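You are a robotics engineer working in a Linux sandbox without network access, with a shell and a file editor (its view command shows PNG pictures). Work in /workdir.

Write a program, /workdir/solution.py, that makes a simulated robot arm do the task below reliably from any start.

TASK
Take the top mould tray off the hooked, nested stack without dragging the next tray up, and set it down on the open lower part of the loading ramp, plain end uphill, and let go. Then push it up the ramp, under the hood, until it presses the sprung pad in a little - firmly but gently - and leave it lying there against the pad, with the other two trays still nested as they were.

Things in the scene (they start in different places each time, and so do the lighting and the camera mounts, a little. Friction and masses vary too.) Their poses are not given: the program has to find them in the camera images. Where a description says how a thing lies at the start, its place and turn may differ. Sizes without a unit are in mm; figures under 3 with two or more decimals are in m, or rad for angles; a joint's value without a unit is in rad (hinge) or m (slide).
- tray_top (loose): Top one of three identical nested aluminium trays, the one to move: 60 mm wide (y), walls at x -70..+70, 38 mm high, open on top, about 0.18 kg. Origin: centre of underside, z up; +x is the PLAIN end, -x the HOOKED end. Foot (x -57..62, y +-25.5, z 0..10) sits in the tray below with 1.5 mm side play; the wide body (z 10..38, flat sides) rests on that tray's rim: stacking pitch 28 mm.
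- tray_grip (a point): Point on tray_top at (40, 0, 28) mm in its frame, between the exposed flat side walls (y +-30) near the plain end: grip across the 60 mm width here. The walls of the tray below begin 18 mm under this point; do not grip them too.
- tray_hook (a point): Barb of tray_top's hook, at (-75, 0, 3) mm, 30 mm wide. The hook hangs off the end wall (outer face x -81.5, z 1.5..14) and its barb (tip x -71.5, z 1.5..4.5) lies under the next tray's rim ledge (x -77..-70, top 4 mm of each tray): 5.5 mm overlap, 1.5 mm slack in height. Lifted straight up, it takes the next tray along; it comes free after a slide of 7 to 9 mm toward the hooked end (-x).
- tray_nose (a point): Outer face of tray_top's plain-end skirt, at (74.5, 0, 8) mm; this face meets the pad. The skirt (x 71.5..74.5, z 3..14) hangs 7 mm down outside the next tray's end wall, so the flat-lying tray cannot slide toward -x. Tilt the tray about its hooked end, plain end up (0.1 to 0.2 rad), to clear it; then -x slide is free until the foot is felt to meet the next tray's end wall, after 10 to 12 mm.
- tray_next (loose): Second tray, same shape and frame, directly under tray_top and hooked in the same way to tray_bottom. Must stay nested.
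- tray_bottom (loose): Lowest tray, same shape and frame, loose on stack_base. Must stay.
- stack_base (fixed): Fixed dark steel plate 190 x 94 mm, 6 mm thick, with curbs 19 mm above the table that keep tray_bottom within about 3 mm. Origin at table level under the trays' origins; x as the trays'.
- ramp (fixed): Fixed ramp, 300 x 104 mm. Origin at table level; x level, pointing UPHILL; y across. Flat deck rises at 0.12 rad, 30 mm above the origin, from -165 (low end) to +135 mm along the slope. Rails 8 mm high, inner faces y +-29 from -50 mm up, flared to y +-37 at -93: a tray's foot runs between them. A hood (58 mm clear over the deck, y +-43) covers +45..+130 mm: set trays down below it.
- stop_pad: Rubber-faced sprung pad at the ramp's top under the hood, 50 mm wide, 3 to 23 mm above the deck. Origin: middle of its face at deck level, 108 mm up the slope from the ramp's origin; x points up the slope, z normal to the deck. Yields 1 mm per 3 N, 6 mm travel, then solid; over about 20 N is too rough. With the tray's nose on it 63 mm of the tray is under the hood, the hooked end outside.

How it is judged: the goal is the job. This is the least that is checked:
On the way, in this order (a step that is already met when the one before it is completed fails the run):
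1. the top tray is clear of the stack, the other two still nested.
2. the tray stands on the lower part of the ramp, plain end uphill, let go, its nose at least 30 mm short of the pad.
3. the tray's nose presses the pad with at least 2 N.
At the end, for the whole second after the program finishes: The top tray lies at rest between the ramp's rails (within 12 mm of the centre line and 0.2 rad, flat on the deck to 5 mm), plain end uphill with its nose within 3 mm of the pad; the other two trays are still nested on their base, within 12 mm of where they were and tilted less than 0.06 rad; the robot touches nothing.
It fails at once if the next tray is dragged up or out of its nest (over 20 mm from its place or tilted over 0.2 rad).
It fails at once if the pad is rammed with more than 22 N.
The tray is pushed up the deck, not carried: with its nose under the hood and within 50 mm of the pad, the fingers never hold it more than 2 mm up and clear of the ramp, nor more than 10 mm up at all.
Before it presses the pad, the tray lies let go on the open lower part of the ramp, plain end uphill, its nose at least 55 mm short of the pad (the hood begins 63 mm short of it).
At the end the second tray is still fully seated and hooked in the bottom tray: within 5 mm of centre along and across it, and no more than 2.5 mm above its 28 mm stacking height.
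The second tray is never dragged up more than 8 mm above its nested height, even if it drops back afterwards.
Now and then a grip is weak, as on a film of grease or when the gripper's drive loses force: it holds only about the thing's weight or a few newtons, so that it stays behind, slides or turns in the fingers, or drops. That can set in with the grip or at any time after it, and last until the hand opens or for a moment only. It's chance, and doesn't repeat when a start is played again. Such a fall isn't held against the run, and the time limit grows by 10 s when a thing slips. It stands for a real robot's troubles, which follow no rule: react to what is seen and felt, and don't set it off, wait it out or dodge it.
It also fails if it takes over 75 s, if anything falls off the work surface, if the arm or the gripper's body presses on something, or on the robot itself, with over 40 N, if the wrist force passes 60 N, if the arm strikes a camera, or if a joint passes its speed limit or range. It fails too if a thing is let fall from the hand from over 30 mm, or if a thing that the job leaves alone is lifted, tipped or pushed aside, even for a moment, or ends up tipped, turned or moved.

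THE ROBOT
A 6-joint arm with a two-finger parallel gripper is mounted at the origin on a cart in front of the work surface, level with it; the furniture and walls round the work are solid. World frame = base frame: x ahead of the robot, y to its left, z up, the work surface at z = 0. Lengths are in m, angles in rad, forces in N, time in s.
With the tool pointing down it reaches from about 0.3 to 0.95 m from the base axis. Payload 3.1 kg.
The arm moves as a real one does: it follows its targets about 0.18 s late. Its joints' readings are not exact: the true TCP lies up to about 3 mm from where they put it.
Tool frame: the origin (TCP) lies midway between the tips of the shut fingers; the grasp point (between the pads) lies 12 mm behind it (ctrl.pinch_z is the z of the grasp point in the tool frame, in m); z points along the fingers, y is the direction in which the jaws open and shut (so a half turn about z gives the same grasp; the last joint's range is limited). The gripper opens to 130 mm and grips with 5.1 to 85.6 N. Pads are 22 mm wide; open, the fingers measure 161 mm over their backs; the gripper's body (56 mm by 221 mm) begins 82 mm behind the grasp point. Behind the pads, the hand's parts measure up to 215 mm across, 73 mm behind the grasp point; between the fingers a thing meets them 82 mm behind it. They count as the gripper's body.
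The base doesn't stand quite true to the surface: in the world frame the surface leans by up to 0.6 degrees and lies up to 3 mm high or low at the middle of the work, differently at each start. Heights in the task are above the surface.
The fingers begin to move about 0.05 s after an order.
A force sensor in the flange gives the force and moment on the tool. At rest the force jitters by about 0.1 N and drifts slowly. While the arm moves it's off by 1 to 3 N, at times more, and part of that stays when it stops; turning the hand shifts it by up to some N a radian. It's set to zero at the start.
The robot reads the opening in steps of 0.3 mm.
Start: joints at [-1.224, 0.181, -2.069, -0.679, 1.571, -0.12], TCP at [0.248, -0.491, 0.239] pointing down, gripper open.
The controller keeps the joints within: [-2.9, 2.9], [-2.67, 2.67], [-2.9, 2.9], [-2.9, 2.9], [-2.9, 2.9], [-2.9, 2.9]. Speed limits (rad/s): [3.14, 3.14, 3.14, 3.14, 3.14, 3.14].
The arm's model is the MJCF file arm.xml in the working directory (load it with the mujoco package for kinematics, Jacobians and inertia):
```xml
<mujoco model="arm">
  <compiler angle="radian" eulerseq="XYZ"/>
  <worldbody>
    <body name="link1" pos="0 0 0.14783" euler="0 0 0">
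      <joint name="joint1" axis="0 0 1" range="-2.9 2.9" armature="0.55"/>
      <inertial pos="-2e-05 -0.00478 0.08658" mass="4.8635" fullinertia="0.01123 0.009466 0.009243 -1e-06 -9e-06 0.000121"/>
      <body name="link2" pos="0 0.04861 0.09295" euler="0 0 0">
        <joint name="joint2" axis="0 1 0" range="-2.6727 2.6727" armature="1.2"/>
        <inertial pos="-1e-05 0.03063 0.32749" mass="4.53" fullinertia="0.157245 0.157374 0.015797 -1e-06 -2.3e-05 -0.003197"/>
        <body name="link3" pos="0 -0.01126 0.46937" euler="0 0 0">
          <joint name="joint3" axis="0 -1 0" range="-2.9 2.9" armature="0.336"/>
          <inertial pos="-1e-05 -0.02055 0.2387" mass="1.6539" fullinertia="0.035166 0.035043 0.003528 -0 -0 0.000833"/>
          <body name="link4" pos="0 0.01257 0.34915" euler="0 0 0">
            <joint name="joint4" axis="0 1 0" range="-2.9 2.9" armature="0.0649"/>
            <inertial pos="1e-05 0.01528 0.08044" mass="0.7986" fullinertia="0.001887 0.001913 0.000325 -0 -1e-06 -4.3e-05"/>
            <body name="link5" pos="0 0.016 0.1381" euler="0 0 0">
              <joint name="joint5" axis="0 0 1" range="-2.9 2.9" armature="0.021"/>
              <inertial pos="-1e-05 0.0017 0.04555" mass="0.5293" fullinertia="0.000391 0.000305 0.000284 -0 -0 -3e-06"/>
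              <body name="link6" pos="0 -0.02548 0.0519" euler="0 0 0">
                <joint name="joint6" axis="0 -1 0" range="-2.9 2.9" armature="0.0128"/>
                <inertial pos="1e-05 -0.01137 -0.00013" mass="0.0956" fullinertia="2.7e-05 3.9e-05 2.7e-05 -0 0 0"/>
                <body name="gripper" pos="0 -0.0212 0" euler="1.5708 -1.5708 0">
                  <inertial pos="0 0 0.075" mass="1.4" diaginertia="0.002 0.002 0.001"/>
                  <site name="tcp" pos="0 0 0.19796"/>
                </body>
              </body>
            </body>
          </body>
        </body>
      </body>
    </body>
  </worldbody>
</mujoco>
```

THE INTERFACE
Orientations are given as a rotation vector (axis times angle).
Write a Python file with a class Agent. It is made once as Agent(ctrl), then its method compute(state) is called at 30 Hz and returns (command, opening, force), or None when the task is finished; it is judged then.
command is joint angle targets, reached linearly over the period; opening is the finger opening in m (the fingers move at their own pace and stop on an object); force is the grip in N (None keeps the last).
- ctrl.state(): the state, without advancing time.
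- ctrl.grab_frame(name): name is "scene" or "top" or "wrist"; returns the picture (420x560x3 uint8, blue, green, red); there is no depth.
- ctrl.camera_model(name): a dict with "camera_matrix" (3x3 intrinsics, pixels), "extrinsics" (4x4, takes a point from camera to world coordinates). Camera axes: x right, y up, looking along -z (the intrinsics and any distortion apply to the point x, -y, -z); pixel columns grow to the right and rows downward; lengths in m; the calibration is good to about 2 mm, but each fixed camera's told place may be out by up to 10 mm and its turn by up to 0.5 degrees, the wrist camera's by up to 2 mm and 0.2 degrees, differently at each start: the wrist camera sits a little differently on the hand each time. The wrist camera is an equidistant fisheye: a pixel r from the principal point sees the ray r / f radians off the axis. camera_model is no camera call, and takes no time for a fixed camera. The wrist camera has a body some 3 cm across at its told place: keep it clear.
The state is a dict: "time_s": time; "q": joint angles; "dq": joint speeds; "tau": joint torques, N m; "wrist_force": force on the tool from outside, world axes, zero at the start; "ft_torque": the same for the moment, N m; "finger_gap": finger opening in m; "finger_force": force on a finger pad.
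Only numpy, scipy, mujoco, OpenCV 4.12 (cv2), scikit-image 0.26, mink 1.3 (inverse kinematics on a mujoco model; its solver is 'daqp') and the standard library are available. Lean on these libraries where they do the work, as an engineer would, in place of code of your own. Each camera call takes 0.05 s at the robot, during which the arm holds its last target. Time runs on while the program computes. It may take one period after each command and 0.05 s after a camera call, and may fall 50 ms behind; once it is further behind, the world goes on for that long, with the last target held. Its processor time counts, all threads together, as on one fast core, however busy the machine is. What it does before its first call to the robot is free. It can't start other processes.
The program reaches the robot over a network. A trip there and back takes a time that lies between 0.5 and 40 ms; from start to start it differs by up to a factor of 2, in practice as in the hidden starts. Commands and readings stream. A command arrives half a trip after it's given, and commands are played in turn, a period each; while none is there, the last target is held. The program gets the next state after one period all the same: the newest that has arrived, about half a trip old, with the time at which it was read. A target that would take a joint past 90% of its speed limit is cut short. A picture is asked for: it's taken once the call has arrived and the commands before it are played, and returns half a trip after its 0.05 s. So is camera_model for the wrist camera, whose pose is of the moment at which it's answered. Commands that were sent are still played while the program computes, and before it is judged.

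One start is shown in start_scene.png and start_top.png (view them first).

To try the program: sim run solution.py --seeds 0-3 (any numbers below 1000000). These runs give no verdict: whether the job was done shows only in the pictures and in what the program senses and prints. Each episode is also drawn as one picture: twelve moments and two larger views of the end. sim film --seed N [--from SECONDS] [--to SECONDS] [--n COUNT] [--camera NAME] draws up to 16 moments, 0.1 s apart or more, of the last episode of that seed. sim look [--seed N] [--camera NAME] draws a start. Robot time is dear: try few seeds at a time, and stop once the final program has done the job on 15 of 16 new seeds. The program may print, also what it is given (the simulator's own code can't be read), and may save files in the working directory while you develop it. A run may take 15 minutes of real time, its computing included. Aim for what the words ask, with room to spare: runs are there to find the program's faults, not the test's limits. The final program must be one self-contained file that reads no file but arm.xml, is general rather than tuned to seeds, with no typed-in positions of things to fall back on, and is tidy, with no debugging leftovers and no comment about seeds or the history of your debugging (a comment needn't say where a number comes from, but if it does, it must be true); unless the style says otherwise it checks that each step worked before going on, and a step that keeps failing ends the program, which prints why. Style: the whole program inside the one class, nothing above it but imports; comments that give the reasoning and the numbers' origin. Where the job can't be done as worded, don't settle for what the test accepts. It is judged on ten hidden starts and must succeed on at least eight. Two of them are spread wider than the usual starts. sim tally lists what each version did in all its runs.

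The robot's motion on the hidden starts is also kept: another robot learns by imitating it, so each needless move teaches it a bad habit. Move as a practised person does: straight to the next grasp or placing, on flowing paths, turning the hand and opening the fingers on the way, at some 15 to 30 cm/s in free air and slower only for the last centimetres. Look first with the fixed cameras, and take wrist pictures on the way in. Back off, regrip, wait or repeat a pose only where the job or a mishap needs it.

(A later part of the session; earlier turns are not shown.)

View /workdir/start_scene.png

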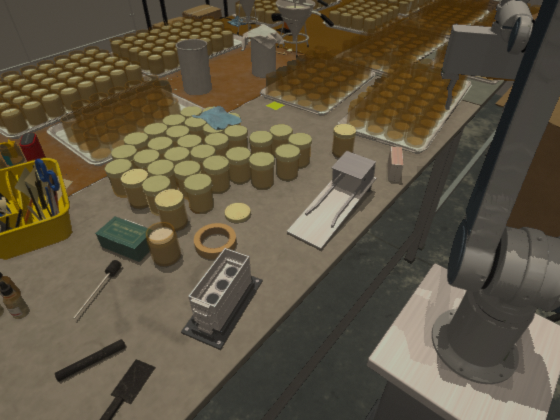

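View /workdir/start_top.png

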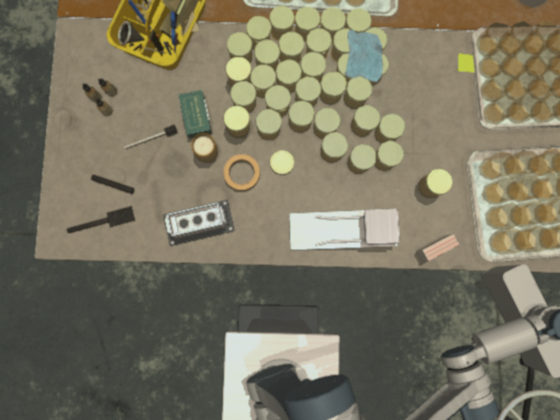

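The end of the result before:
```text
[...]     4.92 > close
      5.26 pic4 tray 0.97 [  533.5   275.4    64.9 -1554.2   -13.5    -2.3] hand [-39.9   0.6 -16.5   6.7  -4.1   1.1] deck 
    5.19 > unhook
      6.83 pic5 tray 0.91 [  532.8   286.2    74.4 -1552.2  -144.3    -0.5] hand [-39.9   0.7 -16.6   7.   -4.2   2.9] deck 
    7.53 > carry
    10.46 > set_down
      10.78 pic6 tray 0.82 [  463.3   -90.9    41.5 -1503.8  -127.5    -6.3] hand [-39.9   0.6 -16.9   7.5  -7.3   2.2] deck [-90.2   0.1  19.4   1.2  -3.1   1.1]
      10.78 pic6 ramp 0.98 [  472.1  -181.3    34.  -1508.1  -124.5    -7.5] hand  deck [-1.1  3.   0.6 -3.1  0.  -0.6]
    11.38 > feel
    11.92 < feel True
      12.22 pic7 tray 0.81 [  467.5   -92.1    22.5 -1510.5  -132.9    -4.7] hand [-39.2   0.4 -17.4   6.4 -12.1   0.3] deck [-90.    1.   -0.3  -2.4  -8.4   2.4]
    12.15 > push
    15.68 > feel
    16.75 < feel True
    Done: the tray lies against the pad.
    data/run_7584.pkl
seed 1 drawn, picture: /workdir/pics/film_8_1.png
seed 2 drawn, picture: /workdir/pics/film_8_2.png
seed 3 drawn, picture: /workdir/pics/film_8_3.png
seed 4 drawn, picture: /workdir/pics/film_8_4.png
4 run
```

```bash
cd /workdir; python an.py 7618 4.5
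```

View /workdir/m.png

View /workdir/pics/film_8_1.png

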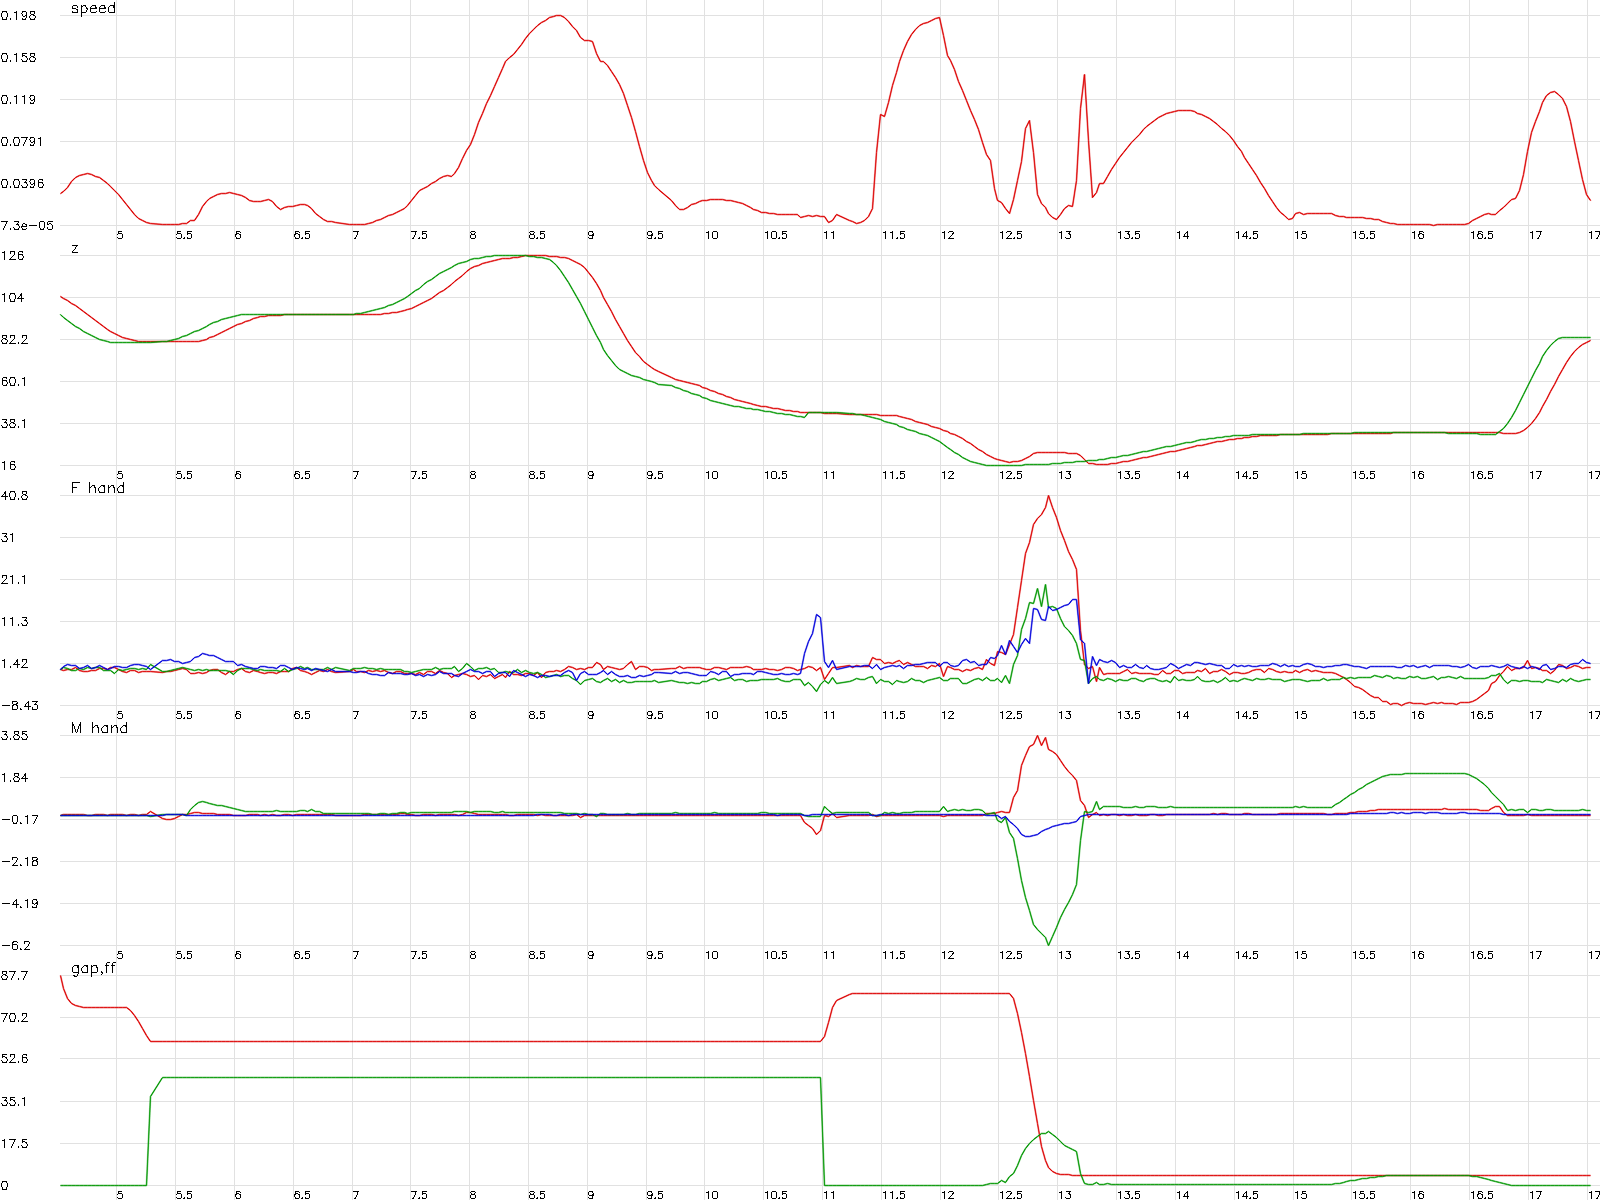

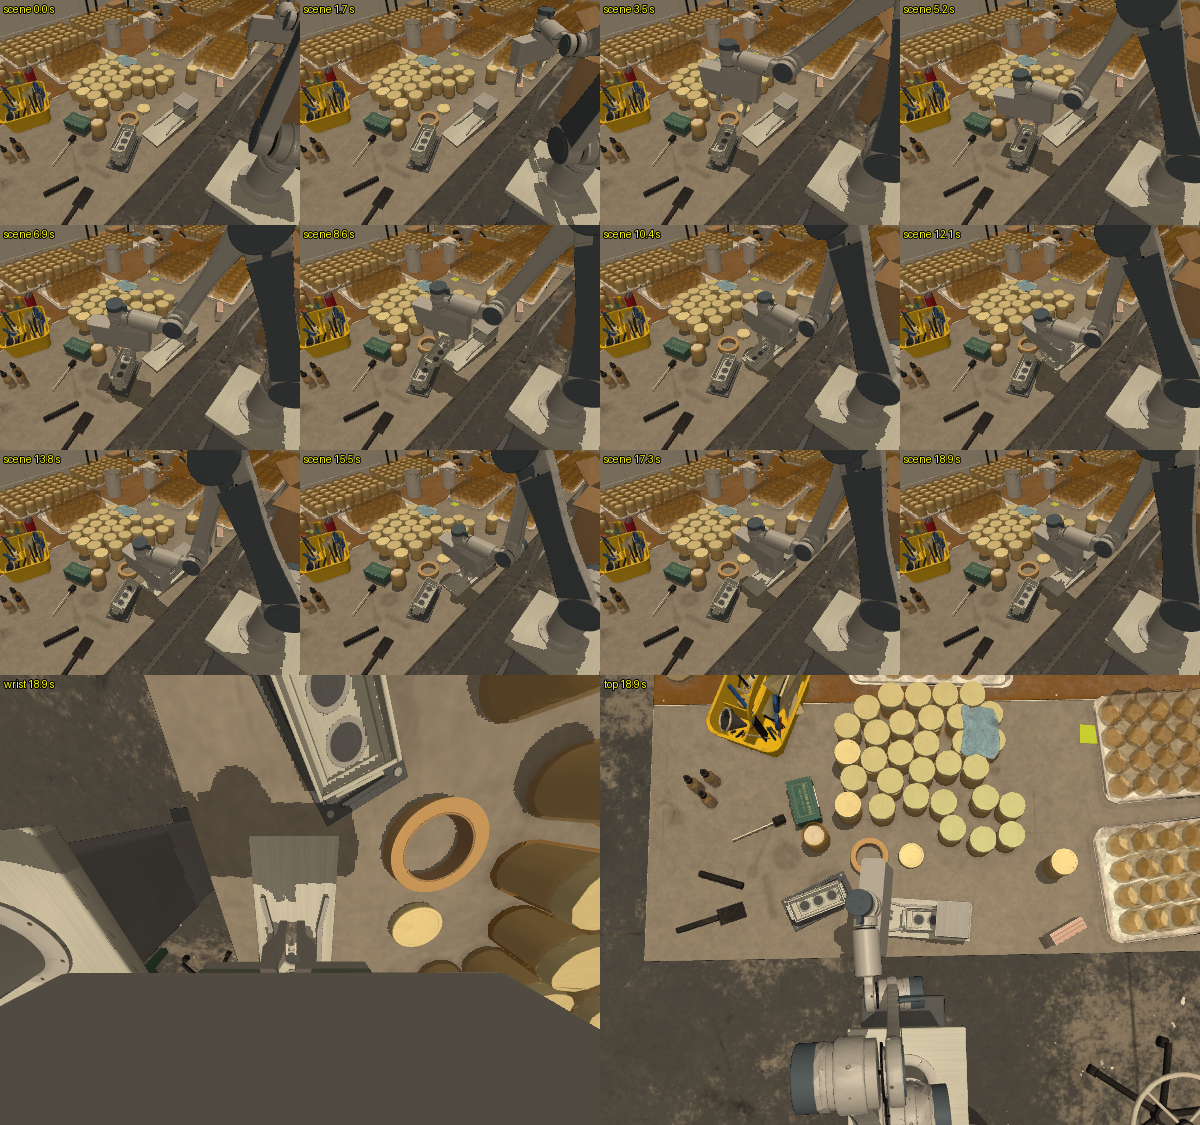

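```bash
cd /workdir; cat > an2.py <<'E'
from an import *
rows=[];rows2=[];rows3=[];rows4=[]
for k in sys.argv[1:]:
    r=load(k); t0=[t for t,n in r['ev'] if n=='close'][0]
    L=[x for x in r['L'] if x[0]['time_s']>=t0][:180]
    H=[A.hand_at(x[0]['q']) for x in L]
    M=np.array([h[:3,:3].T@x[0]['ft_torque'] for h,x in zip(H,L)]);F=np.array([h[:3,:3].T@x[0]['wrist_force'] for h,x in zip(H,L)])
    rows.append(np.clip(M[:,1]-M[:3,1].mean(),-.3,.4));rows2.append(F[:,2]-F[:3,2].mean());rows3.append([h[2,3]-H[0][2,3] for h in H]);rows4.append(np.clip(M[:,0]-M[:3,0].mean(),-.3,.4))
plot(np.arange(180)/30,[('My',np.array(rows).T),('Mx',np.array(rows4).T),('Fz',np.array(rows2).T),('z',np.array(rows3).T*1e3)],'m.png',H=300)
E
python an2.py 7658 7618 7489 7488 7584
```

View /workdir/m.png

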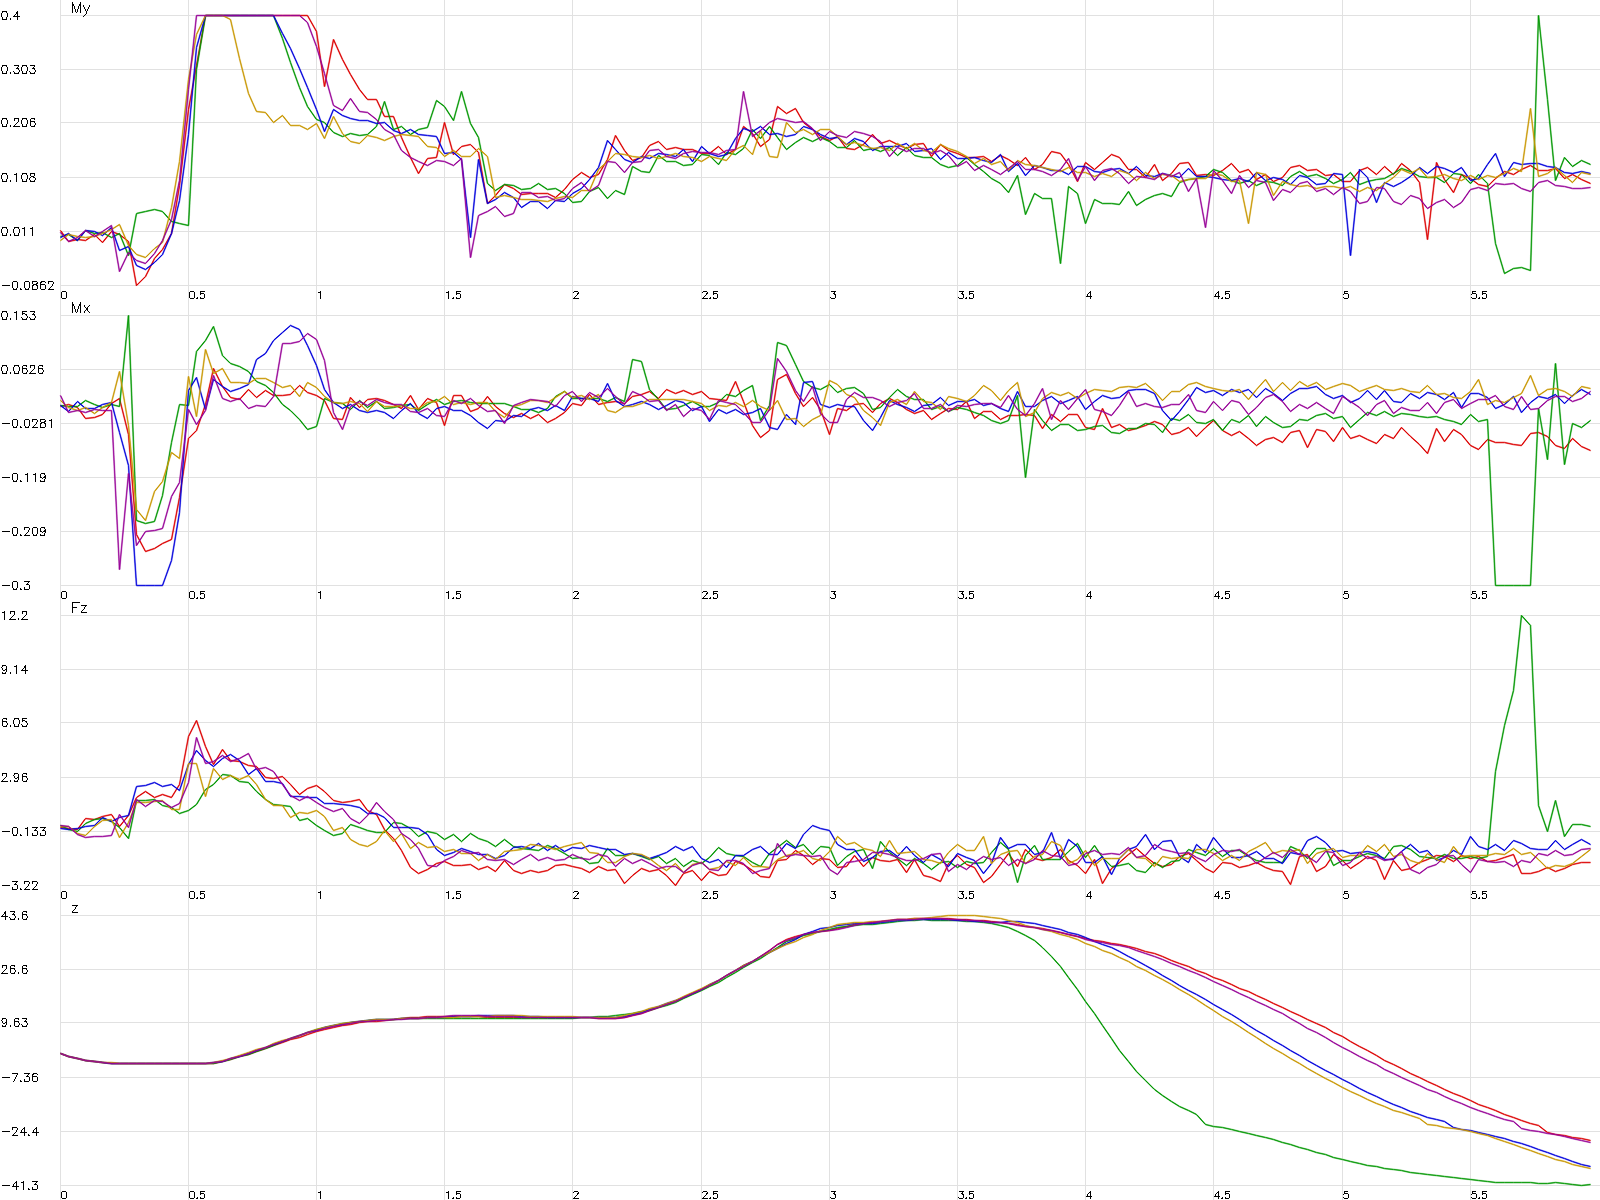

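```bash
cd /workdir; cp solution.py v1.py; python - <<'E'
s=open('solution.py').read()
head='''import cv2
import mink
import mujoco
import numpy as np
from scipy.fft import fft2, ifft2
from scipy.interpolate import CubicHermiteSpline
from scipy.spatial.transform import Rotation


class Agent:
    """Unhooks the top tray, lays it on the ramp and pushes it up against the pad.

    Poses are 4x4 matrices, in metres. Besides the task's tray frame, two more are used:
      hand: the tool frame turned half round its y axis, so that z is up and, with the tray
            gripped, its axes are the tray's. The wrist camera then hangs over the hooked end
            (the "tail") and sees the whole tray.
      deck: on the ramp's deck above the ramp's origin, x up the slope, z normal to the deck.
    The top camera only says roughly where things are. All fine motion comes from edge models
    fitted to wrist pictures, so errors of the camera mount and joint readings largely cancel.
    The steps of the job are generators that yield once per control period.
    """

    class Mishap(Exception):
        """A step did not work: the tray is put down, looked for and taken anew."""

    class Failure(Exception):
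        """The job cannot go on."""

    DT = 1 / 30
    ATTEMPTS = 4

    # Geometry from the task description.
    SLOPE, DECK_Z, DECK_END_X, PAD_X = 0.12, 0.030, -0.165, 0.108
    PITCH = 0.028                        # from one nested tray to the next
    NESTED_Z = 0.006 + 2 * PITCH         # the top tray's underside: base plate and two pitches
    WIDTH, NOSE_X, HOOK_X = 0.060, 0.0745, -0.0815
    GRIP = (0.040, 0.0, 0.028)           # tray_grip
    TAIL = (-0.070, 0.0, 0.010)          # the body's lower edge at the hooked end: the tilt's pivot
    HALF_PAD = 0.011                     # half a finger pad's width

    TILT = 0.13          # raises the skirt 18 mm, where 7 mm are needed
    HOVER = 0.001        # within the barb's 1.5 mm of slack, so the tail slides without rubbing
    SLIDE = 0.011        # the barb is free after 7..9 mm, the foot meets the wall after 10..12
    # The tray's place on the deck. Its nose is then 18 mm short of the hood (81 mm short of the
    # pad), and the fingers fit behind it without passing the ramp's end, where the stack may stand.
    SET_DOWN_X = -0.048
    PRESS = 5.0          # N at which the push ends; the arm's lag adds about 3, of the 20 allowed
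    GRIP_FORCE = 45.0    # N; the grip is 40 mm off the tray's middle and must hold it level
    OPEN = 0.090         # 15 mm either side of the tray
    GOOD_FIT = 0.55      # share of a model's edge points that a true fit at least finds
    CELL = 0.004         # of the search grid; the top camera resolves about 3 mm

    def __init__(self, ctrl):
        self.ctrl = ctrl
        model = mujoco.MjModel.from_xml_path("arm.xml")
        self.arm = mink.Configuration(model)
        self.ik_task = mink.FrameTask("tcp", "site", position_cost=1.0, orientation_cost=0.3)
        self.ik_limits = [mink.ConfigurationLimit(model)]
        self.flip = np.diag([-1.0, 1.0, -1.0, 1.0])
        self.tray_edges, self.ramp_edges = self.tray_model(), self.ramp_model()
        # The search grid covers what the arm can reach in front of it.
        self.grid = [0.2, -0.72] + self.CELL * np.dstack(np.meshgrid(np.arange(192), np.arange(360)))
        self.tray_templates, self.ramp_templates = self.templates(self.tray_edges), self.templates(self.ramp_edges)

        self.state = ctrl.state()
        self.q = np.array(self.state["q"])
        self.target, self.velocity = self.coordinates(self.hand_at(self.q)), np.zeros(6)
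        self.opening, self.force = self.state["finger_gap"], self.GRIP_FORCE
        self.wrenches = []               # force and moment in the hand's axes, one row per period
        wrist = ctrl.camera_model("wrist")
        self.wrist_matrix = np.array(wrist["camera_matrix"])
        self.wrist_mount = np.linalg.inv(self.hand_at(self.q)) @ wrist["extrinsics"]
        self.grip = self.pose(*self.GRIP) @ self.pose(z=ctrl.pinch_z)   # the hand in the tray's frame
        self.in_hand = np.linalg.inv(self.grip)                         # the tray in the hand's, as last seen
        self.deck = self.nest = self.tray = None   # nest: where the top tray lies at the start
        self.stack_untouched = True
        self.last_look = 0.0
        self.job = self.run()

    def compute(self, state):
        self.state = state
        self.hand = self.hand_at(state["q"])
        self.wrenches.append(np.r_[state["wrist_force"] @ self.hand[:3, :3], state["ft_torque"] @ self.hand[:3, :3]])
        try:
            next(self.job)
        except StopIteration:
            return None
        except (self.Failure, self.Mishap) as why:
            print(f"Giving up: {why}.")
            return None
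        return self.q.copy(), self.opening, self.force

    # ---------------------------------------------------------------- the job

    def run(self):
        top = self.picture("top")
        self.deck = self.survey(top, "ramp", self.ramp_edges, self.ramp_templates, self.DECK_Z, -self.SLOPE)
        self.nest = self.survey(top, "stack", self.tray_edges, self.tray_templates, self.NESTED_Z, 0.0)
        yield from self.pass_over_ramp()
        self.tray = self.nest
        for attempt in range(self.ATTEMPTS):
            try:
                if attempt:
                    yield from self.recover()
                if not self.on_ramp():
                    yield from self.grasp()
                    yield from (self.unhook() if self.in_nest() else self.lift())
                    yield from self.carry()
                    yield from self.set_down()
                yield from self.push()
                print("Done: the tray lies against the pad.")
                return
            except self.Mishap as why:
                print(f"Attempt {attempt + 1}: {why}.")
        yield from self.put_down()
        raise self.Failure(f"{self.ATTEMPTS} attempts went wrong")

    def survey(self, view, name, edges, templates, height, pitch):
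        guesses = [self.pose(x, y, height, yaw, pitch) for x, y, yaw in self.search(view, edges, templates, height)]
        pose, score = max((self.fit(view, edges, guess) for guess in guesses), key=lambda fit: fit[1])
        if score < 0.4:   # less than GOOD_FIT, as this camera barely resolves rims and rails
            raise self.Failure(f"the top camera does not find the {name}")
        return pose

    def pass_over_ramp(self):
        """The way to the stack leads over the ramp: measure it in passing, while no tray hides it."""
        goal = self.coordinates(self.nest @ self.grip)
        via = (self.target + goal) / 2
        via[:3] = *self.deck[:2, 3] * (1 - 0.04 / np.linalg.norm(self.deck[:2, 3])), 0.21
        heading = goal[:2] - self.target[:2]
        velocity = np.r_[0.27 * heading / np.linalg.norm(heading), -0.02, (goal[3] - self.target[3]) / 2.6, 0, 0]
        self.opening = self.OPEN
        yield from self.move(via, self.duration(via, 0.24), velocity)
        for _ in range(3):
            deck, score = self.locate(self.picture("wrist"), self.ramp_edges, [self.deck])
            if score > self.GOOD_FIT:
                # The top camera's error is much the same at the stack.
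                self.nest[:2, 3] += deck[:2, 3] - self.deck[:2, 3]
                self.deck = deck
                return
            yield from self.move(self.target + 0.1 * self.velocity, 0.2, self.velocity / 3)
        raise self.Failure("the wrist camera does not find the ramp")

    def grasp(self):
        """Come down on the grip point, correcting by two pictures on the way, and close."""
        if not self.straddling():
            yield from self.approach()
        self.opening = self.WIDTH + 0.014
        yield from self.move(self.coordinates(self.tray @ self.grip), 0.6, check=self.guard(10))
        for _ in range(20):   # slowly, so that the fingers centre the tray without knocking it
            self.opening = max(self.opening - 0.003, 0.045)
            yield
            if self.opening < 0.05 and self.state["finger_force"] > 0.8 * self.force:
                break
        else:
            raise self.Mishap("the grip is weak or empty")
        view = self.picture("wrist")
        tray, score = self.fit(view, self.tray_edges, self.tray, turn=0.01 if self.stack_untouched else 0.05)
        if score < self.GOOD_FIT or not self.gripping():
            raise self.Mishap("the fingers did not close on the tray's sides")
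        self.tray, self.in_hand = tray, np.linalg.inv(view["hand"]) @ tray
        if self.stack_untouched:
            self.nest, self.stack_untouched = tray, False

    def approach(self):
        self.opening = self.OPEN
        for _ in range(2):
            via = self.coordinates(self.tray @ self.pose(0.015, 0, 0.075) @ self.grip)
            yield from self.move(via, self.duration(via, 0.23), self.along(self.tray, -0.05, 0, -0.09))
            # From the top camera the tray's two ends look nearly alike; here the ledge settles it.
            guess = self.tray
            self.tray, score = self.locate(self.picture("wrist"), self.tray_edges, [guess, guess @ self.pose(yaw=np.pi)])
            if score < self.GOOD_FIT:
                self.tray = guess
                raise self.Mishap("the wrist camera does not find the tray")
            if self.tray[:3, 0] @ guess[:3, 0] > 0:
                break
        via = self.coordinates(self.tray @ self.pose(z=0.022) @ self.grip)
        yield from self.move(via, 0.65, self.along(self.tray, 0, 0, -0.05))
        tray, score = self.fit(self.picture("wrist"), self.tray_edges, self.tray)
        if score > self.GOOD_FIT:
            self.tray = tray

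    def unhook(self):
        """Tilt about the tail until the skirt is clear, slide toward the tail, and lift."""
        # Planned from the commanded pose, so that the motion starts without a jump.
        start = self.pose(*self.target) @ self.in_hand
        x, _, _, _, pitch, _ = self.relative(self.nest, self.tray @ self.pose(*self.TAIL)) - np.r_[self.TAIL, 0, 0, 0]
        tail = self.pose(*self.TAIL)

        def hand(tilt, slide, rise):
            shift = self.along(self.nest, -(self.SLIDE + x) * slide, 0, rise)
            turn = tail @ self.pose(pitch=-(self.TILT + pitch) * tilt) @ np.linalg.inv(tail)
            return self.coordinates(start @ turn @ np.linalg.inv(self.in_hand)) + shift

        # The slide begins at 0.55 s, when the skirt has risen 14 mm.
        guard = self.guard(15)
        for t in np.arange(1, 40) * self.DT:
            yield from self.step(hand(self.ease(t / 0.8), self.ease((t - 0.55) / 0.75), self.HOVER * self.ease(t / 0.4)))
            guard()
        yield from self.hold(0.2)
        # The barb is only known to be free if the tray has come along with the fingers.
        self.check_grip(0.0015)
        level = self.wrench(3)[4]

        def not_dragging():
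            # Half of the next tray on the barb is 0.9 N, 115 mm from the fingers: 0.1 N m.
            if self.wrench(2)[4] < level - 0.1:
                raise self.Mishap("the tray is still caught on the next one")

        yield from self.move(hand(1, 0.95, 0.005), 0.35, self.along(self.nest, 0, 0, 0.022), check=not_dragging)
        yield from self.move(hand(1, 0.95, 0.017), 0.35, self.along(self.nest, 0, 0, 0.05), check=not_dragging)
        self.check_grip(0.003)

    def lift(self):
        """Take a tray that lies loose after a mishap straight up, then level it over its neighbours."""
        x, y, z, yaw, pitch, _ = self.coordinates(self.tray)
        z += 0.025 + 0.07 * abs(np.sin(pitch))
        if np.hypot(*(self.nest[:2, 3] - [x, y])) < 0.13:
            z = max(z, self.nest[2, 3] + 0.025)
        up = np.array([0, 0, 1.0, 0, 0, 0])
        yield from self.move(self.target + 0.012 * up, 0.5, 0.04 * up, check=self.guard(10))
        goal = self.coordinates(self.pose(x, y, z, yaw, -self.SLOPE) @ np.linalg.inv(self.in_hand))
        yield from self.move(goal, self.duration(goal, 0.08), 0.02 * up, check=self.guard(10))
        self.check_grip(0.003)

    def over_deck(self, height):
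        return self.coordinates(self.deck @ self.pose(self.SET_DOWN_X, 0, height) @ np.linalg.inv(self.in_hand))

    def carry(self):
        """A low arc, so that a slip is no long fall. It stays up until the tail has left the stack."""
        start, goal = self.target.copy(), self.over_deck(0.014)
        length = np.linalg.norm(goal[:2] - start[:2])
        if np.linalg.norm(self.tray[:2, 3] - self.nest[:2, 3]) < 0.13:
            via = start + (goal - start) * min(0.16 / length, 0.72)
            via[2] = start[2] + 0.010
            velocity = (goal - start) * min(0.2 / length, 0.65)
            velocity[2] = -0.03
            yield from self.move(via, self.duration(via, 0.14), velocity, check=self.watch_grip)
        yield from self.move(goal, self.duration(goal, 0.125) + 0.15, self.along(self.deck, 0, 0, -0.02), check=self.watch_grip)

    def set_down(self):
        """Line the foot up with the rails (3.5 mm of play each side), lower it by feel and let go."""
        yield from self.move(self.over_deck(0.011), 0.2, self.along(self.deck, 0, 0, -0.01))
        view = self.check_grip(0.004)
        self.in_hand = np.linalg.inv(view["hand"]) @ self.tray
        deck, score = self.locate(view, self.ramp_edges, [self.deck], reach=8, shift=0.003, behind=self.tray)
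        if score > self.GOOD_FIT:
            self.deck = deck
        zero = self.wrench(6)[2]

        def landed():
            return self.wrench(2)[2] > zero + 2.5

        creep = self.along(self.deck, 0, 0, -0.006)
        if not (yield from self.move(self.over_deck(0.002), 0.6, creep, check=landed)):
            yield from self.move(self.over_deck(-0.004), 1.0, creep, check=landed)
        self.halt()
        self.opening = self.WIDTH + 0.020
        yield from self.hold(0.2)
        view = self.picture("wrist")
        self.tray, score = self.fit(view, self.tray_edges, view["hand"] @ self.in_hand, turn=0.03)
        if score < self.GOOD_FIT or not self.on_ramp():
            raise self.Mishap("the tray does not lie flat between the rails")

    def push(self):
        """Go behind the tray, shut the fingers and push on the hook's outer face, level with the pad."""
        x, _, z, *_ = self.relative(self.deck, self.tray)
        at_pad = self.PAD_X - self.NOSE_X

        def behind(tray_x, height=0.007, lean=0.08):
            # The hand leans back a little, so that the fingertips touch the hook and not the ledge above it.
            return self.coordinates(self.deck @ self.pose(tray_x + self.HOOK_X - self.HALF_PAD, 0, z + height, pitch=-lean))

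        if self.straddling():   # back along the tray's sides, above the rails
            yield from self.move(behind(x + 0.03, 0.018, 0.05), 0.7, self.along(self.deck, -0.15, 0, -0.01))
        else:
            via = behind(x - 0.012, 0.05)
            yield from self.move(via, self.duration(via, 0.15), self.along(self.deck, 0, 0, -0.08))
        yield from self.move(behind(x - 0.010), 0.55, check=self.guard(10))
        yield from self.hold(0.07)
        self.opening = 0.004
        yield from self.hold(0.17)
        self.tray = self.deck @ self.pose(x, 0, z)
        yield from self.move(behind(x + 0.003), 0.5, self.along(self.deck, 0.04), check=self.guard(10))
        creep = self.along(self.deck, 0.010)
        if x < at_pad - 0.02:
            yield from self.move(behind(at_pad - 0.007), 0.3 + (at_pad - x) / 0.1, creep, check=self.guard(7))
        self.tray = self.deck @ self.pose(at_pad, 0, z)

        # The sensor's offset wanders, so the pad is felt against the force of the last moments of sliding.
        zero = self.wrench(8)[0]
        goal = behind(at_pad + 0.010)
        yield from self.move(goal, np.linalg.norm(goal[:3] - self.target[:3]) / 0.010, creep,
                             check=lambda: zero - self.wrench(2)[0] > self.PRESS)
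        yield from self.hold(0.4)
        pressed = zero - self.wrench(4)[0]

        # Ease off, so that the spring does not throw the tray back, then rise and look at it.
        yield from self.move(behind(at_pad - 0.005), 0.6, self.along(self.deck, -0.03))
        yield from self.move(behind(at_pad - 0.012, 0.025, 0.04), 0.35, self.along(self.deck, 0, 0, 0.11))
        self.opening = self.OPEN
        yield from self.move(behind(at_pad - 0.002, 0.075, 0.0), 0.55)
        if pressed < 3:
            raise self.Mishap("the pad was not felt")
        self.tray, score = self.locate(self.picture("wrist"), self.tray_edges, [self.tray], reach=12, shift=0.003)
        if score < self.GOOD_FIT or self.relative(self.deck, self.tray)[0] < at_pad - 0.004:
            raise self.Mishap("the tray is not seen at the pad")

    # ---------------------------------------------------------------- checks

    def gripping(self):
        return self.opening < self.WIDTH and abs(self.state["finger_gap"] - self.WIDTH) < 0.004

    def straddling(self):
        """Whether the open fingers are already either side of the tray."""
        x, y, z, yaw, _, roll = self.relative(self.tray, self.hand)
        return abs(x) < 0.07 and abs(y) < 0.006 and z < 0.05 and abs(yaw) < 0.1 and abs(roll) < 0.1

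    def in_nest(self):
        """Whether the tail is so low in the stack that the barb may be under the ledge."""
        x, y, z = self.relative(self.nest, self.tray @ self.pose(*self.TAIL))[:3] - self.TAIL
        return -0.016 < x < 0.008 and abs(y) < 0.008 and abs(z) < 0.005

    def on_ramp(self):
        """Whether the tray lies flat between the rails, with room on the deck for the fingers behind it."""
        x, y, z, yaw, pitch, roll = self.relative(self.deck, self.tray)
        return (x > self.SET_DOWN_X - 0.008 and abs(y) < 0.007 and abs(z) < 0.004
                and abs(yaw) < 0.12 and max(abs(pitch), abs(roll)) < 0.05)

    def wrench(self, count):
        return np.mean(self.wrenches[-count:], axis=0)

    def guard(self, limit):
        """A check that the force does not change by more than limit from what it is now."""
        zero = self.wrench(4)[:3]

        def check():
            if np.linalg.norm(self.wrench(2)[:3] - zero) > limit:
                raise self.Mishap("the hand met something")
        return check

    def check_grip(self, tolerance):
        """See that the tray's tail is where it was in the hand. Returns the picture."""
        view = self.picture("wrist")
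        self.last_look = self.state["time_s"]
        self.tray = view["hand"] @ self.in_hand
        tray, score = self.fit(view, self.tray_edges, self.tray, turn=0.03)
        moved = np.linalg.norm(self.apply(tray, self.TAIL) - self.apply(self.tray, self.TAIL))
        if score < self.GOOD_FIT or moved > tolerance or not self.gripping():
            raise self.Mishap("the tray slipped in the fingers")
        self.tray = tray
        return view

    def watch_grip(self):
        """Look at the carried tray when a slip is suspected. Its weight puts 0.07 N m on the grip, which
        changes at once if it swings or falls; medians skip the one-period spikes of the gears' play."""
        moment = np.array(self.wrenches[-10:])[:, 4]
        jolt = abs(np.median(moment[-3:]) - np.median(moment[:5])) > 0.055
        slack = self.state["finger_force"] < 0.6 * self.force or not self.gripping()
        if (jolt or slack) and self.state["time_s"] > self.last_look + 0.2:
            self.check_grip(0.004)

    # ---------------------------------------------------------------- recovery

    def recover(self):
        yield from self.put_down()
        yield from self.find_tray()

    def put_down(self):
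        """Stop, lay the tray down if it still hangs in the fingers, and open them: a new grip is a sound one."""
        self.halt()
        yield from self.hold(0.3)
        if self.gripping():
            # Between two flat pads the tray can only have swung tail down and slid.
            view = self.picture("wrist")
            pinch = view["hand"] @ self.pose(z=-self.ctrl.pinch_z)
            guesses = [pinch @ self.pose(pitch=-swing) @ self.pose(z=-drop) @ np.linalg.inv(self.pose(*self.GRIP))
                       for swing in np.arange(-0.15, 1.5, 0.1) for drop in (0, 0.008, 0.016)]
            tray, score = self.locate(view, self.tray_edges, guesses, reach=20, turn=0.1)
            yield from self.lay_down(tray if score > 0.4 else view["hand"] @ self.in_hand)
        elif self.opening < self.WIDTH and self.opening > 0.01:
            self.tray = self.hand @ self.in_hand   # it fell from about here
        elif self.opening < 0.01:                  # the fingers are shut behind the tray, between the rails
            yield from self.move(self.target + self.along(self.deck, -0.008, 0, 0.03), 0.5)
        self.opening, self.force = self.OPEN, self.GRIP_FORCE
        yield from self.hold(0.4)

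    def lay_down(self, tray):
        """Lower a slipping tray onto what is under its tail: the stack, the ramp or the table."""
        tail = tray @ self.pose(*self.TAIL)
        x, y, z = self.relative(self.nest, tail)[:3] - self.TAIL
        on_deck = self.relative(self.deck, tail)
        if x < 0.145 and abs(y) < 0.05 and z > -0.006:
            # No further forward than 30 mm, so that it cannot tip off the stack.
            rest = self.nest @ self.pose(np.clip(x, -self.SLIDE, 0.03))
        elif on_deck[0] > self.DECK_END_X + 0.01 and abs(on_deck[1]) < 0.03:
            rest = self.deck @ self.pose(self.SET_DOWN_X)
        else:
            rest = self.deck @ self.pose(min(on_deck[0] - self.TAIL[0], self.SET_DOWN_X), on_deck[1], 0, on_deck[3])
            rest[2, 3] = max(rest[2, 3], self.deck[2, 3] - self.DECK_Z)
        # The hand turns after the tray by up to 0.3 rad; the rest of a swing is undone by letting
        # the tray turn back between slackened pads once its tail bears on something.
        pinch = self.pose(z=-self.ctrl.pinch_z)
        x, y, z, _, swing, _ = self.relative(tray, self.hand @ pinch)
        goal = self.coordinates(rest @ self.pose(x, y, z, pitch=min(swing, 0.3)) @ np.linalg.inv(pinch))
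        zero = self.wrench(4)[2]

        def landed():
            load = self.wrench(2)[2] - zero
            if load > 2.5:
                self.force = 10.0
            return load > 6

        self.tray = rest
        if np.linalg.norm(goal[:3] - self.target[:3]) > 0.025:
            via = goal + [0, 0, 0.012, 0, 0, 0]
            if (yield from self.move(via, self.duration(via, 0.08), [0, 0, -0.025, 0, 0, 0], check=landed)):
                return self.halt()
        yield from self.move(goal, self.duration(goal, 0.02), check=landed)
        self.halt()

    def find_tray(self):
        """Find the loose tray: from where the hand is if it lies about as expected, else from above."""
        second = self.nest @ self.pose(z=-self.PITCH)

        def best(view, guesses, reach):
            return self.locate(view, self.tray_edges, guesses, reach=reach, shift=0.015, turn=0.15, unlike=second)

        view = self.picture("wrist")
        tray, score = best(view, [self.tray @ self.pose(z=z, pitch=pitch)
                                  for z in (-0.02, -0.01, 0, 0.01) for pitch in (-0.1, 0, 0.1)], 24)
        x, y, _, yaw, _, _ = self.coordinates(self.tray)
        table = self.deck[2, 3] - self.DECK_Z
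        for ahead in (0.05, 0.15, -0.05):
            if score > 0.65:
                break
            goal = self.coordinates(self.pose(x, y, 0.2, yaw) @ self.pose(ahead))
            if self.target[2] < 0.15:   # straight up first, as the tray may lean on anything nearby
                yield from self.move(self.target + [0, 0, 0.04, 0, 0, 0], 0.45, [0, 0, 0.15, 0, 0, 0])
            yield from self.move(goal, self.duration(goal, 0.15))
            view = self.picture("wrist")
            guesses = [self.pose(*place, table + z + dz, turn + half, pitch)
                       for z in (0.015, 0.055) for blank in (None, second)
                       for *place, turn in self.search(view, self.tray_edges, self.tray_templates, table + z, blank)[:2]
                       for dz in (-0.012, 0.012) for half in (0, np.pi) for pitch in (-0.45, -0.12, 0.15, 0.45)]
            tray, score = best(view, guesses, 10)
        if score <= 0.65:
            raise self.Failure("the tray is not to be seen lying upright")
        self.tray = tray

    # ---------------------------------------------------------------- motion

    @staticmethod
    def pose(x=0.0, y=0.0, z=0.0, yaw=0.0, pitch=0.0, roll=0.0):
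        pose = np.eye(4)
        pose[:3, :3] = Rotation.from_euler("ZYX", [yaw, pitch, roll]).as_matrix()
        pose[:3, 3] = x, y, z
        return pose

    @staticmethod
    def relative(frame, pose):
        """x, y, z, yaw, pitch, roll of a pose in a frame."""
        local = np.linalg.inv(frame) @ pose
        return np.r_[local[:3, 3], Rotation.from_matrix(local[:3, :3]).as_euler("ZYX")]

    def coordinates(self, hand):
        """The same in the world, as paths are planned. The yaw wraps where the last joint cannot
        go anyway: with the hand's x pointing straight away from the base."""
        values = self.relative(np.eye(4), hand)
        bearing = np.arctan2(values[1], values[0])
        values[3] = bearing - (bearing - values[3]) % (2 * np.pi)
        return values

    @staticmethod
    def along(frame, x=0.0, y=0.0, z=0.0):
        """A shift or velocity of the coordinates, given in a frame's axes."""
        return np.r_[frame[:3, :3] @ [x, y, z], 0, 0, 0]

    @staticmethod
    def apply(pose, points):
        return np.asarray(points) @ pose[:3, :3].T + pose[:3, 3]

    @staticmethod
    def ease(u):
        return (1 - np.cos(np.pi * np.clip(u, 0, 1))) / 2

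    def hand_at(self, q):
        self.arm.update(np.asarray(q))
        return self.arm.get_transform_frame_to_world("tcp", "site").as_matrix() @ self.flip

    def step(self, target):
        """Command one period's pose."""
        self.velocity = (target - self.target) / self.DT
        self.target = np.array(target)
        self.arm.update(self.q)
        self.ik_task.set_target(mink.SE3.from_matrix(self.pose(*target) @ self.flip))
        for _ in range(3):
            rate = mink.solve_ik(self.arm, [self.ik_task], 1.0, "daqp", 1e-8, limits=self.ik_limits)
            self.arm.integrate_inplace(rate, 1.0)
        if np.linalg.norm(self.ik_task.compute_error(self.arm)) > 0.02:
            raise self.Failure("the pose needed is out of the arm's range")
        self.q = self.arm.q.copy()
        yield

    def hold(self, seconds):
        for _ in range(round(seconds / self.DT)):
            yield from self.step(self.target)

    def halt(self):
        """Take back the lead that the target has on the arm."""
        self.target, self.velocity = self.coordinates(self.hand), np.zeros(6)

    def duration(self, goal, speed):
        """Seconds to a goal at a mean speed, turning at no more than 1.2 rad/s."""
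        change = goal - self.target
        return max(np.linalg.norm(change[:3]) / speed, np.abs(change[3:]).max() / 1.2, 0.5)

    def move(self, goal, seconds, end_velocity=(0,) * 6, check=None):
        """Follow a cubic that takes over the present velocity, so that moves flow into each other.
        Returns True if check, called each period, ended the move early."""
        count = max(round(seconds / self.DT), 1)
        path = CubicHermiteSpline([0, count * self.DT], [self.target, goal], [self.velocity, end_velocity])
        for target in path(np.arange(1, count + 1) * self.DT):
            yield from self.step(target)
            if check and check():
                return True
        self.velocity = np.array(end_velocity, float)
        return False

    # ---------------------------------------------------------------- vision

'''
vis=s[s.index("    @staticmethod\n    def edge("):s.index("    def locate(")]
vis=vis.replace('''        state = self.ctrl.state()
        hand =''','''        # The picture is taken at the start of the call's 0.05 s and the state is read at their end.
        state = self.ctrl.state()
        hand =''')
tm=s[s.index("    def templates("):s.index("    def search(")]
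loc='''    def locate(self, view, edges, guesses, reach=32, shift=0.008, turn=0.01, behind=None, unlike=None):
        """Fit a pose that is only roughly known: slide each guess over the picture by up to reach
        pixels, then fit those that match best. Poses within 15 mm of unlike are passed over."""
        field = self.gradients(view["gray"])
        steps = np.arange(-reach, reach + 1, 2)
        shifts = np.dstack(np.meshgrid(steps, steps)).reshape(-1, 1, 2)

        def wanted(pose):
            return unlike is None or np.linalg.norm(pose[:3, 3] - unlike[:3, 3]) > 0.015

        slid = []
        for guess in guesses:
            points, pixels, normals = self.outline(view, edges, guess, behind)
            if len(points) < 25:
                continue
            match = np.einsum("spk,pk->s", self.sample(field, pixels[::2] + shifts), normals[::2]) / len(points)
            centre = points.mean(axis=0)
            per_mm = self.project(view, centre + 0.001 * np.eye(3)[:2]) - self.project(view, centre)
            pose = self.pose(*0.001 * np.linalg.solve(per_mm.T, shifts[match.argmax(), 0])) @ guess
            if wanted(pose):
                slid.append((match.max(), pose))
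        slid.sort(key=lambda item: -item[0])
        fits = [self.fit(view, edges, pose, shift, turn, behind) for _, pose in slid[:8]]
        return max((fit for fit in fits if wanted(fit[0])), key=lambda fit: fit[1], default=(guesses[0], 0.0))

'''
sr='''    def search(self, view, edges, templates, height, blank=None):
        """The six best x, y, yaw for a thing anywhere in a picture: its outline is matched against
        the picture laid flat at its height. blank is the pose of a tray to be left out."""
        places = np.dstack([self.grid, np.full(self.grid.shape[:2], height + np.median(edges[:, 2]))])
        field = self.gradients(self.sample(view["gray"], self.project(view, places)))
        if blank is not None:
            local = np.abs(self.apply(np.linalg.inv(blank), places))
            field[(local[..., 0] < 0.07) & (local[..., 1] < 0.03)] = 0
        spectrum = fft2(field[..., 0] + 1j * field[..., 1])
        matches = []
        for yaw, template in templates:
            match = ifft2(spectrum * template).real
            place = np.unravel_index(match.argmax(), match.shape)
            matches.append((match[place], *self.grid[place], yaw))
        return [match[1:] for match in sorted(matches, reverse=True)[:6]]
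'''
open('solution.py','w').write(head+vis+loc+tm+sr)

w=open('wrap.txt').read()
w=w.replace("'feel','recover'","'recover','approach','lift','put_down'")
w=w.replace("and not getattr(s,'quiet',0)","and not getattr(s,'quiet',0)")
w=w.replace("    def compute(s, st):","""    def locate(s, view, edges, guesses, *a, **k):
        s.quiet = 1; T, sc = super().locate(view, edges, guesses, *a, **k); s.quiet = 0
        s.say(view, edges, guesses[0], T, sc, k.get('behind')); return T, sc
    def compute(s, st):""")
w=w.replace("""        nm = 'ramp' if""","""        s.say(view, edges, pose, T, sc, k.get('behind')); return T, sc
    def say(s, view, edges, pose, T, sc, behind):
        nm = 'ramp' if""").replace("T, sc, k.get('behind')))","T, sc, behind))")
open('wrap.txt','w').write(w)
E
cat > t2.py <<'E'
from an import *
for k in '7658 7618 7489 7488 7584'.split():
    r=load(k); f=[f for f in r['F'] if f[0]==1][0]; v=r['V'][1]
    T,s=A.locate(v,A.ramp_edges,[f[2]]); print(k,s,co(T))
    v=r['V'][2]; f=[f for f in r['F'] if f[0]==2][0]
    print('   flip',A.locate(v,A.tray_edges,[f[2]])[1],A.locate(v,A.tray_edges,[f[2]@A.pose(yaw=np.pi)])[1])
    v=r['V'][7]; f=[f for f in r['F'] if f[0]==7][0]
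    T,s=A.fit(v,A.ramp_edges,r['deck'],shift=.003,behind=f[3]); print('   after',s,A.relative(r['deck'],T)*1e3,A.relative(T,f[3])*1e3)
ims=[]
for k in '7618 7489'.split():
    r=load(k); f=[f for f in r['F'] if f[0]==1][0]; ims.append(draw(r['V'][1],[(A.ramp_edges,f[3])],1.8))
cv2.imwrite('m.png',np.hstack(ims))
E
python t2.py
```

View /workdir/m.png

```text
7658 0.774869109947644 [  504.8  -187.9    35.9 -1583.7  -118.      2.9]
   flip 0.9952830188679245 0.7594339622641509
   after 0.8909090909090909 [ 0.   0.   0.1 -0.2 -0.7 -0.1] [-89.5   1.5  -0.3  -7.   -4.5  -2.2]
7618 0.7015706806282722 [  443.6   -40.1    33.1 -1645.4  -120.7    -0.2]
   flip 0.9952830188679245 0.7405660377358491
   after 0.8867924528301887 [-0.  -0.2 -0.1  1.6 -1.7 -1.1] [-90.2   1.6   0.2  -0.4  -3.4  -0.2]
7489 0.5392670157068062 [  529.   -147.     32.9 -1677.5  -127.6    -1.6]
   flip 0.9905660377358491 0.6556603773584906
   after 0.9285714285714286 [-0.  -0.1 -0.1 -0.6  2.4 -0.1] [-89.8   1.5  -0.1   1.2  -4.4   8. ]
7488 0.8324607329842932 [  502.8  -216.5    32.  -1638.2  -123.6    -0. ]
   flip 0.9575471698113207 0.7783018867924528
   after 0.9454545454545454 [-0.   0.  -0.1  0.8  0.8  1.4] [-89.7   1.1   0.3   3.4  -6.4   5. ]
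7584 0.7853403141361257 [  469.2  -182.7    33.6 -1505.   -124.2    -7.3]
   flip 0.9858490566037735 0.7547169811320755
   after 0.9272727272727272 [-0.2 -0.1  0.1  0.3 -0.5  0.1] [-89.8   1.2  -0.3  -2.8  -7.9   2.3]
```

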